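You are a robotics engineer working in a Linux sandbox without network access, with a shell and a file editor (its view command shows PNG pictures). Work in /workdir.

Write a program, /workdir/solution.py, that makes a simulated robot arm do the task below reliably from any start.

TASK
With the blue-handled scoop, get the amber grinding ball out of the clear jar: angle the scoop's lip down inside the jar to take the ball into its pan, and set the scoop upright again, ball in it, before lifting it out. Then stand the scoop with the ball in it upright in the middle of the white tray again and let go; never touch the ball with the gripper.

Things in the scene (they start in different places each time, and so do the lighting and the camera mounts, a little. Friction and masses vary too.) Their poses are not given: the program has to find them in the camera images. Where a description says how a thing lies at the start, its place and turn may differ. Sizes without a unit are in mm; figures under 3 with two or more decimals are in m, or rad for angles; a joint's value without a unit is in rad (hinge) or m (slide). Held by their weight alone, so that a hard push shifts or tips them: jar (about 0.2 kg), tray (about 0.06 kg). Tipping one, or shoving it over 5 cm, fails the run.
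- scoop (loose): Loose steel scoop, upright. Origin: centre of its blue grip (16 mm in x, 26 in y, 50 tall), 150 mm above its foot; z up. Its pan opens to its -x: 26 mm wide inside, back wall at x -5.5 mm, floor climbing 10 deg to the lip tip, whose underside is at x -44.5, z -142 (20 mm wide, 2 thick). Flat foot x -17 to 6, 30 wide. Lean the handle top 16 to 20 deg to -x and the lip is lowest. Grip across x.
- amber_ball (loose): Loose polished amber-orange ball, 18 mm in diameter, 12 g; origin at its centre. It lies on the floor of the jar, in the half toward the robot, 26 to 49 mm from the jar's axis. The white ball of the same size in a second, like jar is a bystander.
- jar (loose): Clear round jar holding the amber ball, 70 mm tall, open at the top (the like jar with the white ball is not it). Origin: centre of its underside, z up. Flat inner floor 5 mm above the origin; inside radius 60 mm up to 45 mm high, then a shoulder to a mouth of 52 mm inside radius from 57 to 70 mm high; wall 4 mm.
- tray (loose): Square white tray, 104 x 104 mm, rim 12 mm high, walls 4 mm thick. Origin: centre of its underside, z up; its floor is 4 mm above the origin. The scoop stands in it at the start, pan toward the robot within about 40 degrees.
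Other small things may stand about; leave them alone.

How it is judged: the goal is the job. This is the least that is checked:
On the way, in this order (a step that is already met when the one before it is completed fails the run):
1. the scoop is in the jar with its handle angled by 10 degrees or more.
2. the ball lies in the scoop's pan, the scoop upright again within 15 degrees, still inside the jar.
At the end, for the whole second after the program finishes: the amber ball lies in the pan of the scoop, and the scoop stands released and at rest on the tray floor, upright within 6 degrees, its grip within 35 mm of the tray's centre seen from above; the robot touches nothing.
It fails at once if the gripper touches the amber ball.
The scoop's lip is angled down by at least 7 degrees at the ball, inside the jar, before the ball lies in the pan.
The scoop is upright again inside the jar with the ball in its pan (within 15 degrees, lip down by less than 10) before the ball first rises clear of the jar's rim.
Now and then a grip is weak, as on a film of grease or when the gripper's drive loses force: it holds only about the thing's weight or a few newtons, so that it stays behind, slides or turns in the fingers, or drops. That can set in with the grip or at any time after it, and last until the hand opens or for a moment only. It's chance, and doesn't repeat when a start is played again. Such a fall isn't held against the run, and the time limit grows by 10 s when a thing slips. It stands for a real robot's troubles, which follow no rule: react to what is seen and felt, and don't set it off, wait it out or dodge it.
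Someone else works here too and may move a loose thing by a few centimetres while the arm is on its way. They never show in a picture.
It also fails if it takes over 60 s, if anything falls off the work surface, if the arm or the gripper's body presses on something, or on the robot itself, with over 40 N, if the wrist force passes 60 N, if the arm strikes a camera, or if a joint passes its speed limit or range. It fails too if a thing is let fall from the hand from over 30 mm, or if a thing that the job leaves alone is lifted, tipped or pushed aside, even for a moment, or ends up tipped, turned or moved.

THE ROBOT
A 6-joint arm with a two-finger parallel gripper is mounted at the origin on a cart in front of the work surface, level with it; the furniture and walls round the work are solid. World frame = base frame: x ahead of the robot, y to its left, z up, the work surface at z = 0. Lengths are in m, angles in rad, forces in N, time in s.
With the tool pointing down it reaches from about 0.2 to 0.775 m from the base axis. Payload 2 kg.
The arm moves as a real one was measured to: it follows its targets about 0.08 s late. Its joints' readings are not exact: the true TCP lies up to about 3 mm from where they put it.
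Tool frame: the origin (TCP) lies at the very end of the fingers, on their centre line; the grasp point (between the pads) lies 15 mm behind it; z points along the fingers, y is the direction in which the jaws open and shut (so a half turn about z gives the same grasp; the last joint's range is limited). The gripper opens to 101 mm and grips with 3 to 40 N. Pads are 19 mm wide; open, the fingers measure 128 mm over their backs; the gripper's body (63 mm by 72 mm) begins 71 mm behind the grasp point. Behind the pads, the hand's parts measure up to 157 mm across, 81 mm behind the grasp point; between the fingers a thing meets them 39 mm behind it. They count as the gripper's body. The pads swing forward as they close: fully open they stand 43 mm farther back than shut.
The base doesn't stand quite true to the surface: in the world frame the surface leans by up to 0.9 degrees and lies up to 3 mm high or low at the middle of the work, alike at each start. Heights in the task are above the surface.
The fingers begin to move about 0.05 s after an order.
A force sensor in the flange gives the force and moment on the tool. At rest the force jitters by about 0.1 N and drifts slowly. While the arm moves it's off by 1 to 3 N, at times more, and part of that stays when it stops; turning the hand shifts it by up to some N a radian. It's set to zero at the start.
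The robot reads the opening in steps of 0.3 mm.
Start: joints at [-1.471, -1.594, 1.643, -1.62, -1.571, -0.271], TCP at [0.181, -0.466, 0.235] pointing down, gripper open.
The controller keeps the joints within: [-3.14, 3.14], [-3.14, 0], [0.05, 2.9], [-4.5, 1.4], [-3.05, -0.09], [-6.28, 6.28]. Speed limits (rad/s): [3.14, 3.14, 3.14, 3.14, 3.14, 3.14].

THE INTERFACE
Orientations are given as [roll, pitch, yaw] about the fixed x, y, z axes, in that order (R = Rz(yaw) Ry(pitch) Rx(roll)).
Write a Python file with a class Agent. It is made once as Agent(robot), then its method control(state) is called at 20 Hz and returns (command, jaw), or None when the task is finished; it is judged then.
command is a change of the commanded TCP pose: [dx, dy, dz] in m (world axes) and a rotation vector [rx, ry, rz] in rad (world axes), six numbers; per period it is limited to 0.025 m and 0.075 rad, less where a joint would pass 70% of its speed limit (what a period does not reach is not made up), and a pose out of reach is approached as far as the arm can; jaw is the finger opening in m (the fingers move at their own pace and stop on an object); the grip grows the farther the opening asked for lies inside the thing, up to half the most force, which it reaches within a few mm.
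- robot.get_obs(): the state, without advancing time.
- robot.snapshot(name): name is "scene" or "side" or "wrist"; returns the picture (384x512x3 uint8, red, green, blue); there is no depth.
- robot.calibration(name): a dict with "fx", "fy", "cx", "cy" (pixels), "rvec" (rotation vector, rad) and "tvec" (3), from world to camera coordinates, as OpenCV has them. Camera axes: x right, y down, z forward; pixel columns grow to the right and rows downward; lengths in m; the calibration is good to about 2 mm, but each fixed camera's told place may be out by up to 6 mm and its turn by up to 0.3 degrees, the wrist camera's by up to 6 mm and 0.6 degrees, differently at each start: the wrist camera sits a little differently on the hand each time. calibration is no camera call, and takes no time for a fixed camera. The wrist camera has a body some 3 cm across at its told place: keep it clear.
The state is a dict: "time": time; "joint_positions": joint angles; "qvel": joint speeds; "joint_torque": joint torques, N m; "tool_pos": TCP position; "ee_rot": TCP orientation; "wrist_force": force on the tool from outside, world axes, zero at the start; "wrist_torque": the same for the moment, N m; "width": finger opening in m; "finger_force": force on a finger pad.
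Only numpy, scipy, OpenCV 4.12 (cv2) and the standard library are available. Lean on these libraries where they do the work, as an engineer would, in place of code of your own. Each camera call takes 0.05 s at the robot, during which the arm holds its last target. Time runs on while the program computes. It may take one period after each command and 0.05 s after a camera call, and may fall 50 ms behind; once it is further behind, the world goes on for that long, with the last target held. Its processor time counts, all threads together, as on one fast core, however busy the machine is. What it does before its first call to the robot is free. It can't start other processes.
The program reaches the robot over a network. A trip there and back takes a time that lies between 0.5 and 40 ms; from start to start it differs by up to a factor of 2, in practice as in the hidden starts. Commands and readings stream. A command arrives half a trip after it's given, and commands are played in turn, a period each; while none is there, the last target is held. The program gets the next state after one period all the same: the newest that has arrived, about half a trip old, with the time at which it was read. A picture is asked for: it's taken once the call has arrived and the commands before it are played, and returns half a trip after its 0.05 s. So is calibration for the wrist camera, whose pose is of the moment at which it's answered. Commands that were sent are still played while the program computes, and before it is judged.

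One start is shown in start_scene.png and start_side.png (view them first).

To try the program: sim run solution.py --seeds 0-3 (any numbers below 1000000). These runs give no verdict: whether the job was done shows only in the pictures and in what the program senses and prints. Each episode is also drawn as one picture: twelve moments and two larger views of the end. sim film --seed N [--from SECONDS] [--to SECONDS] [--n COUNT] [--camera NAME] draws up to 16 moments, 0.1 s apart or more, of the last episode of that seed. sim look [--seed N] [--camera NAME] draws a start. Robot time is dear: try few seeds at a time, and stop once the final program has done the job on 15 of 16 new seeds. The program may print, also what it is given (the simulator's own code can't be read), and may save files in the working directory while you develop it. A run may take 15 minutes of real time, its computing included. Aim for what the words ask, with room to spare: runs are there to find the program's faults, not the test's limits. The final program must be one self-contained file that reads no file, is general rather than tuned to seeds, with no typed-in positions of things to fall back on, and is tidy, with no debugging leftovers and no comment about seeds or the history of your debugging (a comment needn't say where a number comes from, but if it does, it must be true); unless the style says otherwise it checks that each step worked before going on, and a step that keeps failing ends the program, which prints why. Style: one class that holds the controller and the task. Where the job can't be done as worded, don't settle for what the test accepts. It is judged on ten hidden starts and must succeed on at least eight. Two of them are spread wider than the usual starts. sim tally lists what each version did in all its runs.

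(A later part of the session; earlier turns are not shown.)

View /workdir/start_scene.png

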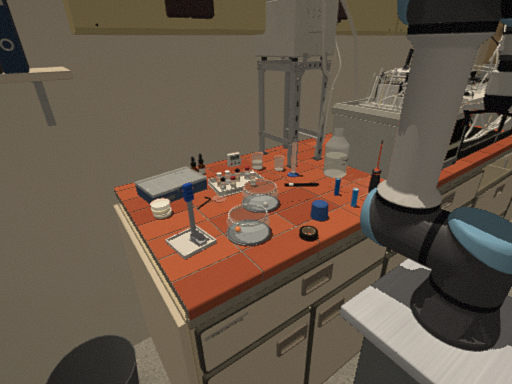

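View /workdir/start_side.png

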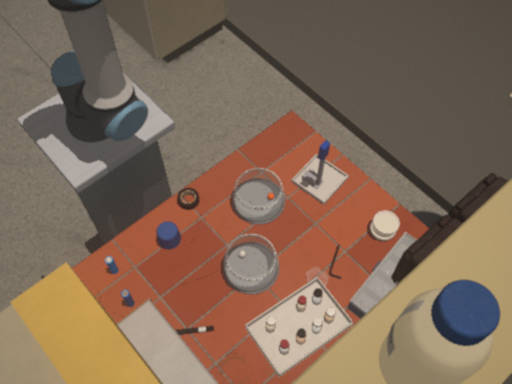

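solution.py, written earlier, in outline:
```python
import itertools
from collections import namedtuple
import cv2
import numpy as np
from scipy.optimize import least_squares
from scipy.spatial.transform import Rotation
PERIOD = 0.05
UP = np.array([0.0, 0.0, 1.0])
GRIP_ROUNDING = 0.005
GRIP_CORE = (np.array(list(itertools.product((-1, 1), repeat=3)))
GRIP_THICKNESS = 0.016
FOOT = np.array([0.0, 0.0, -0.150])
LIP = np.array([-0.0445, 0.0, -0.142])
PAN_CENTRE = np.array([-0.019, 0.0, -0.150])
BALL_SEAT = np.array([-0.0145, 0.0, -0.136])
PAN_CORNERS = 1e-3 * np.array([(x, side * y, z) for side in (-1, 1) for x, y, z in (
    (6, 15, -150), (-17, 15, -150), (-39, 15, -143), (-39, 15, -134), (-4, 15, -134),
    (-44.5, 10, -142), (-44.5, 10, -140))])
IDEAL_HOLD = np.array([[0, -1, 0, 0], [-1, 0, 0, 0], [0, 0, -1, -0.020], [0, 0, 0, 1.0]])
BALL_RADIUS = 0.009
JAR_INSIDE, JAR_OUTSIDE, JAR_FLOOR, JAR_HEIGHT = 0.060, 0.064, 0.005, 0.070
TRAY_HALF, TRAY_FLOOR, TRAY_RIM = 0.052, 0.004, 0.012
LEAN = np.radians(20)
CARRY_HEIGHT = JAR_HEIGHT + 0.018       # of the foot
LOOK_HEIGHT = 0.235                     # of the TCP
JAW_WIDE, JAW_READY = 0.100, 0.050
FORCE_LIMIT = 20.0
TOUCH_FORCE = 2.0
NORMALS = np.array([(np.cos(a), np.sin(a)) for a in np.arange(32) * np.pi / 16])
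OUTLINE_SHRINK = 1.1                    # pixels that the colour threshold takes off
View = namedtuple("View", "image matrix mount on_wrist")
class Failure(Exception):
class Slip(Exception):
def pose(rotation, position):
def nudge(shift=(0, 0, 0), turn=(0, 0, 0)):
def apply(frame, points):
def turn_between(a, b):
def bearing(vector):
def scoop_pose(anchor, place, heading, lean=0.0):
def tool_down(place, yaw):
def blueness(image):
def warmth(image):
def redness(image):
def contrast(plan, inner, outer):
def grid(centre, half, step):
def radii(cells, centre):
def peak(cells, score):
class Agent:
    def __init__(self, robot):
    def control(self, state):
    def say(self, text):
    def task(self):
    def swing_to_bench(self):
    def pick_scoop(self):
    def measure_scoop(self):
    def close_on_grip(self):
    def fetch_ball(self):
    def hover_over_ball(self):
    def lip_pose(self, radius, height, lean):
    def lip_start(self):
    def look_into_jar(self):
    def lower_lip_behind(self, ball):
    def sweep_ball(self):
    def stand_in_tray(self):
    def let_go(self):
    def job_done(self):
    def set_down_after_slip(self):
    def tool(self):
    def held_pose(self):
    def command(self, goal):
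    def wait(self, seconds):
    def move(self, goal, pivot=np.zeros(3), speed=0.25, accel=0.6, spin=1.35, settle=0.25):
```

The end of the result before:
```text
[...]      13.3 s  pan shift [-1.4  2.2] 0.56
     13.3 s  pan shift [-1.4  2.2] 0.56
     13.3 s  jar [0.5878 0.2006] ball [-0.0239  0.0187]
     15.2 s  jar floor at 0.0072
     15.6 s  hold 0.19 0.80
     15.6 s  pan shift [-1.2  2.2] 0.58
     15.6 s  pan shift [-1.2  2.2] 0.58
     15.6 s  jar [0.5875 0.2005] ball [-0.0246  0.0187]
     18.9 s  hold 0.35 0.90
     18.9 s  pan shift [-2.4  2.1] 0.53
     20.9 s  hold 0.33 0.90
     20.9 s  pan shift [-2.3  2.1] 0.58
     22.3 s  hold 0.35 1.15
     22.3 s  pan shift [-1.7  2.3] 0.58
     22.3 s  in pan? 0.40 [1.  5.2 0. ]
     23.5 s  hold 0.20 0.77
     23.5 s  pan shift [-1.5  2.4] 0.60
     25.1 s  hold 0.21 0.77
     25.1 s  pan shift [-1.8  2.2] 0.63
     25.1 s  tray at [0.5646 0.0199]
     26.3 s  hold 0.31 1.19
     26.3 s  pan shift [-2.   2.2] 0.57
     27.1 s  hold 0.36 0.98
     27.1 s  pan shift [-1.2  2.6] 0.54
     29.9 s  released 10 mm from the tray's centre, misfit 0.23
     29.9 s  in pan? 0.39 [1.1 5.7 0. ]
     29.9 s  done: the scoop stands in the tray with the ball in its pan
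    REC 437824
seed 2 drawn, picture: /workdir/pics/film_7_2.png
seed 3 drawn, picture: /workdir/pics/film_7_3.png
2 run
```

View /workdir/pics/film_7_2.png

```bash
cd /workdir; cat > dev/show.py <<'E'
import sys,pickle,cv2,numpy as np
sys.path.insert(0,'.'); import solution as S
rows=[]
for seed in sys.argv[1:]:
    pics,cal,log=pickle.load(open('dev/rec/s%s.pkl'%seed,'rb')); c=cal['wrist']; K=np.array([[c['fx'],0,c['cx']],[0,c['fy'],c['cy']]])
    t=[]
    for p in pics[3:]:
        if p['n']!='wrist': continue
        o=cv2.resize(p['im'][90:290,160:330,::-1],None,fx=1.5,fy=1.5,interpolation=cv2.INTER_CUBIC)
        cv2.putText(o,'%s %.1f'%(seed,p['st']['time']),(3,14),0,.5,(0,255,0)); t.append(o)
    while len(t)%7: t.append(t[0]*0)
    rows+=[np.hstack(t[i:i+7]) for i in range(0,len(t),7)]
cv2.imwrite('dev/o.png',np.vstack(rows))
E
python3 dev/show.py 2 3
python3 - <<'E'
import pickle,numpy as np
np.set_printoptions(precision=2,suppress=True)
pics,cal,log=pickle.load(open('/workdir/dev/rec/s2.pkl','rb'))
for st,T,j in log:
    t=st['time']
    if 17.3<t<18.8 or 31.2<t<32.5 or (19<t<24 and int(t*20)%3==0): print('%.2f'%t,st['wrist_force'],st['wrist_torque'],'%.2f %.2f'%(st['tool_pos'][2]*1e3,T[2,3]*1e3),'%.1f'%st['finger_force'])
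E
```

View /workdir/dev/o.png

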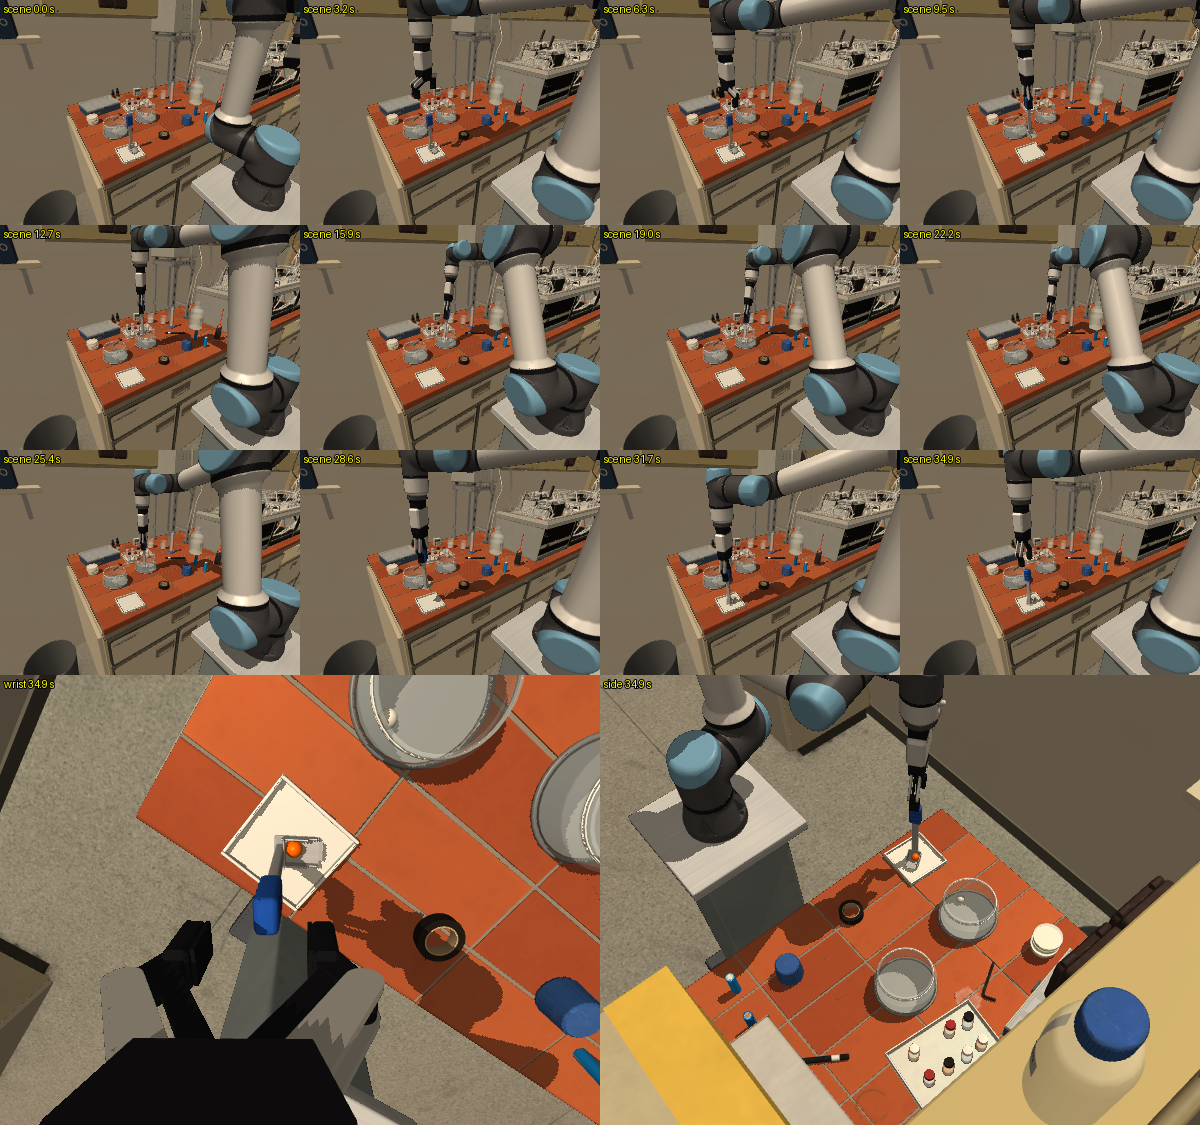

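```text
17.32 [-0.88  1.77 -1.02] [-0.69 -0.53 -0.02] 141.49 140.57 18.5
17.37 [-0.91  2.   -0.97] [-0.7  -0.51 -0.  ] 141.09 140.17 18.5
17.42 [-0.88  1.75 -1.24] [-0.68 -0.51 -0.01] 140.69 139.77 18.5
17.47 [-1.    1.44 -1.78] [-0.68 -0.51 -0.01] 140.28 139.37 18.5
17.52 [-0.59  1.52 -1.2 ] [-0.69 -0.5   0.  ] 139.89 138.97 18.5
17.57 [-0.63  1.67 -1.34] [-0.7 -0.5  0. ] 139.49 138.57 18.5
17.62 [-0.61  1.38 -0.95] [-0.67 -0.51 -0.01] 139.09 138.17 18.5
17.67 [-0.86  1.47 -1.36] [-0.69 -0.5  -0.  ] 138.69 137.77 18.5
17.72 [-0.7   1.46 -1.17] [-0.67 -0.5  -0.01] 138.29 137.37 18.5
17.77 [-0.77  1.67 -1.46] [-0.69 -0.5   0.01] 137.89 136.97 18.5
17.82 [-0.61  1.57 -1.11] [-0.68 -0.5  -0.  ] 137.49 136.57 18.5
17.87 [-0.7   1.8  -0.97] [-0.68 -0.52 -0.  ] 137.09 136.17 18.5
17.92 [-0.95  1.3  -0.96] [-0.69 -0.49 -0.01] 136.69 135.77 18.5
17.97 [-0.64  1.55 -1.15] [-0.67 -0.51  0.  ] 136.29 135.37 18.5
18.02 [-0.87  1.2  -0.77] [-0.66 -0.5  -0.01] 135.89 134.97 18.5
18.07 [-0.64  1.48 -0.31] [-0.69 -0.49 -0.  ] 135.49 134.57 18.6
18.12 [-0.71  1.58  4.03] [-0.3  -0.12  0.02] 135.21 135.21 19.2
18.17 [-0.95  1.47  6.35] [-0.13  0.12  0.07] 135.11 135.21 19.5
18.22 [-0.95  1.79  3.03] [-0.38 -0.13  0.04] 135.24 135.21 19.0
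18.27 [-1.16  1.93  1.94] [-0.47 -0.23  0.03] 135.30 135.21 18.9
18.32 [-0.55  1.81  1.82] [-0.48 -0.26  0.03] 135.30 135.21 18.9
18.37 [-0.73  1.8   2.28] [-0.47 -0.25  0.01] 135.30 135.47 18.9
18.42 [-0.98  1.49  1.85] [-0.49 -0.26  0.02] 135.30 135.95 18.9
18.47 [-0.87  2.    0.96] [-0.6  -0.38  0.01] 135.39 136.21 18.7
18.52 [-0.68  2.25 -1.09] [-0.69 -0.52 -0.  ] 135.60 136.21 18.5
18.57 [-0.66  2.18 -1.12] [-0.7  -0.48  0.02] 135.87 136.21 18.5
18.62 [-0.99  1.84 -1.11] [-0.68 -0.51  0.  ] 136.04 136.21 18.5
18.67 [-0.57  2.07 -1.04] [-0.7  -0.52 -0.  ] 136.07 136.21 18.5
18.72 [-0.67  1.93 -1.23] [-0.67 -0.51  0.01] 136.07 136.21 18.5
18.77 [-0.47  1.8  -1.04] [-0.69 -0.51 -0.01] 136.06 135.96 18.5
19.08 [-1.    1.88 -1.12] [-0.67 -0.51 -0.02] 135.57 135.71 18.5
19.23 [-0.81  1.9  -1.26] [-0.69 -0.5  -0.  ] 135.57 135.71 18.5
19.38 [-0.51  1.84 -1.76] [-0.68 -0.5   0.01] 135.57 135.71 18.5
19.53 [-0.91  1.93 -1.6 ] [-0.67 -0.49 -0.03] 135.57 135.71 18.5
19.68 [-1.24  1.7  -1.48] [-0.69 -0.52 -0.01] 135.56 135.71 18.5
19.83 [-1.05  1.81 -1.52] [-0.66 -0.51 -0.  ] 135.57 135.71 18.5
19.98 [-1.04  2.08 -1.83] [-0.67 -0.5  -0.01] 135.57 135.71 18.5
20.13 [-1.16  2.04 -1.65] [-0.67 -0.5  -0.02] 135.57 135.71 18.5
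20.28 [-1.19  1.85 -1.87] [-0.69 -0.5  -0.01] 135.56 135.71 18.5
20.43 [-1.07  1.94 -1.32] [-0.67 -0.52 -0.03] 135.56 135.71 18.5
20.58 [-0.96  2.05 -2.01] [-0.69 -0.51 -0.01] 135.56 135.71 18.5
20.73 [-1.52  1.93 -1.76] [-0.68 -0.51 -0.01] 135.56 135.71 18.5
20.88 [-1.39  2.09 -1.53] [-0.58 -0.42  0.02] 135.55 135.71 18.5
21.03 [-0.8   2.8  -1.52] [-0.67 -0.5  -0.  ] 135.54 135.71 18.5
21.18 [-1.64  2.08 -1.33] [-0.69 -0.5   0.  ] 135.54 135.71 18.5
21.33 [-1.23  2.32 -1.18] [-0.66 -0.5  -0.02] 135.53 135.71 18.5
21.48 [-1.14  1.92 -1.28] [-0.68 -0.51  0.  ] 135.54 135.71 18.5
21.63 [-1.23  1.92 -1.38] [-0.6  -0.46 -0.01] 135.53 135.71 18.5
21.78 [-1.45  2.18 -1.24] [-0.47 -0.34  0.  ] 135.52 135.71 18.5
21.93 [-1.21  1.84 -1.4 ] [-0.48 -0.34  0.  ] 135.52 135.71 18.5
22.08 [-1.04  2.12 -1.49] [-0.48 -0.37 -0.  ] 135.54 135.71 18.5
22.35 [-0.98  1.81 -1.66] [-0.5  -0.39  0.  ] 135.51 136.20 18.5
22.50 [-1.28  1.38 -2.2 ] [-0.55 -0.39  0.01] 135.96 137.01 18.5
22.65 [-1.09  1.38 -1.34] [-0.55 -0.39  0.01] 136.82 137.90 18.5
22.80 [-1.    1.02 -1.45] [-0.52 -0.38  0.01] 137.75 138.64 18.5
22.95 [-0.63  1.62 -2.33] [-0.4  -0.3  -0.01] 138.50 139.09 18.5
23.10 [-1.05  1.31 -1.69] [-0.29 -0.22 -0.01] 138.93 139.19 18.5
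23.25 [-0.46  1.67 -1.67] [-0.21 -0.15  0.01] 139.01 139.01 18.5
23.40 [-0.89  2.19 -1.5 ] [-0.09 -0.09 -0.  ] 138.81 138.69 18.5
23.55 [-0.73  1.67 -1.8 ] [-0.01 -0.03  0.  ] 138.49 138.42 18.5
23.70 [-0.92  1.75 -1.27] [0.03 0.   0.01] 138.25 138.36 18.5
23.85 [-0.99  0.98 -1.41] [ 0.01 -0.03  0.01] 138.19 138.36 18.5
31.22 [-1.16  1.73 -1.7 ] [ 0.02 -0.01 -0.01] 138.83 137.91 18.5
31.27 [-0.63  1.9  -1.74] [-0.03 -0.02  0.  ] 138.43 137.51 18.5
31.32 [-0.79  1.45 -1.43] [ 0.01 -0.02 -0.01] 138.03 137.11 18.5
31.37 [-0.72  2.03 -1.47] [-0.01 -0.01  0.01] 137.63 136.71 18.5
31.42 [-1.09  2.04 -1.32] [-0.   -0.02  0.01] 137.23 136.31 18.5
31.47 [-0.69  2.09 -1.57] [-0.   -0.02 -0.  ] 136.83 135.91 18.5
31.52 [-0.58  1.91 -1.82] [ 0. -0. -0.] 136.43 135.51 18.5
31.57 [-1.17  2.02 -1.78] [-0.   -0.01  0.01] 136.03 135.11 18.5
31.62 [-1.05  2.   -1.54] [ 0.01 -0.01  0.01] 135.63 134.71 18.5
31.67 [-0.79  1.78 -1.28] [ 0.   -0.02 -0.  ] 135.23 134.31 18.5
31.72 [-0.96  2.14 -1.41] [-0.   -0.02  0.  ] 134.83 133.91 18.5
31.77 [-2.11  1.75  5.89] [-0.07  0.42  0.  ] 134.61 134.61 19.5
31.82 [-2.74  1.58  9.48] [-0.18  0.81  0.01] 134.56 134.61 20.0
31.87 [-2.15  1.95  3.15] [-0.14  0.46  0.01] 134.66 134.61 19.2
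31.92 [-1.75  1.97  1.55] [-0.12  0.29 -0.01] 134.68 134.61 18.9
31.97 [-2.14  2.18  1.78] [-0.09  0.28  0.  ] 134.69 134.61 19.0
32.02 [-1.98  1.99  1.91] [-0.09  0.23  0.02] 134.68 134.61 19.0
32.07 [-1.72  1.99  1.83] [-0.07  0.26  0.01] 134.69 134.61 19.0
32.12 [-1.36  2.21  0.1 ] [-0.01 -0.    0.  ] 134.63 134.61 0.0
32.17 [-1.1   2.36  0.3 ] [-0.03 -0.02  0.  ] 134.62 134.61 0.0
32.22 [-1.09  2.16  0.28] [-0.02 -0.03  0.01] 134.61 134.61 0.0
32.27 [-1.08  1.97  0.12] [-0.01 -0.01  0.01] 134.61 134.61 0.0
32.32 [-1.14  2.29  0.19] [-0.02 -0.    0.01] 134.61 134.61 0.0
32.37 [-1.02  2.19  0.15] [-0.02 -0.01  0.01] 134.61 134.61 0.0
32.42 [-1.    2.23  0.23] [-0.02 -0.01 -0.02] 134.61 134.61 0.0
32.47 [-1.21  2.18  0.04] [-0.02 -0.    0.01] 134.61 134.61 0.0
```

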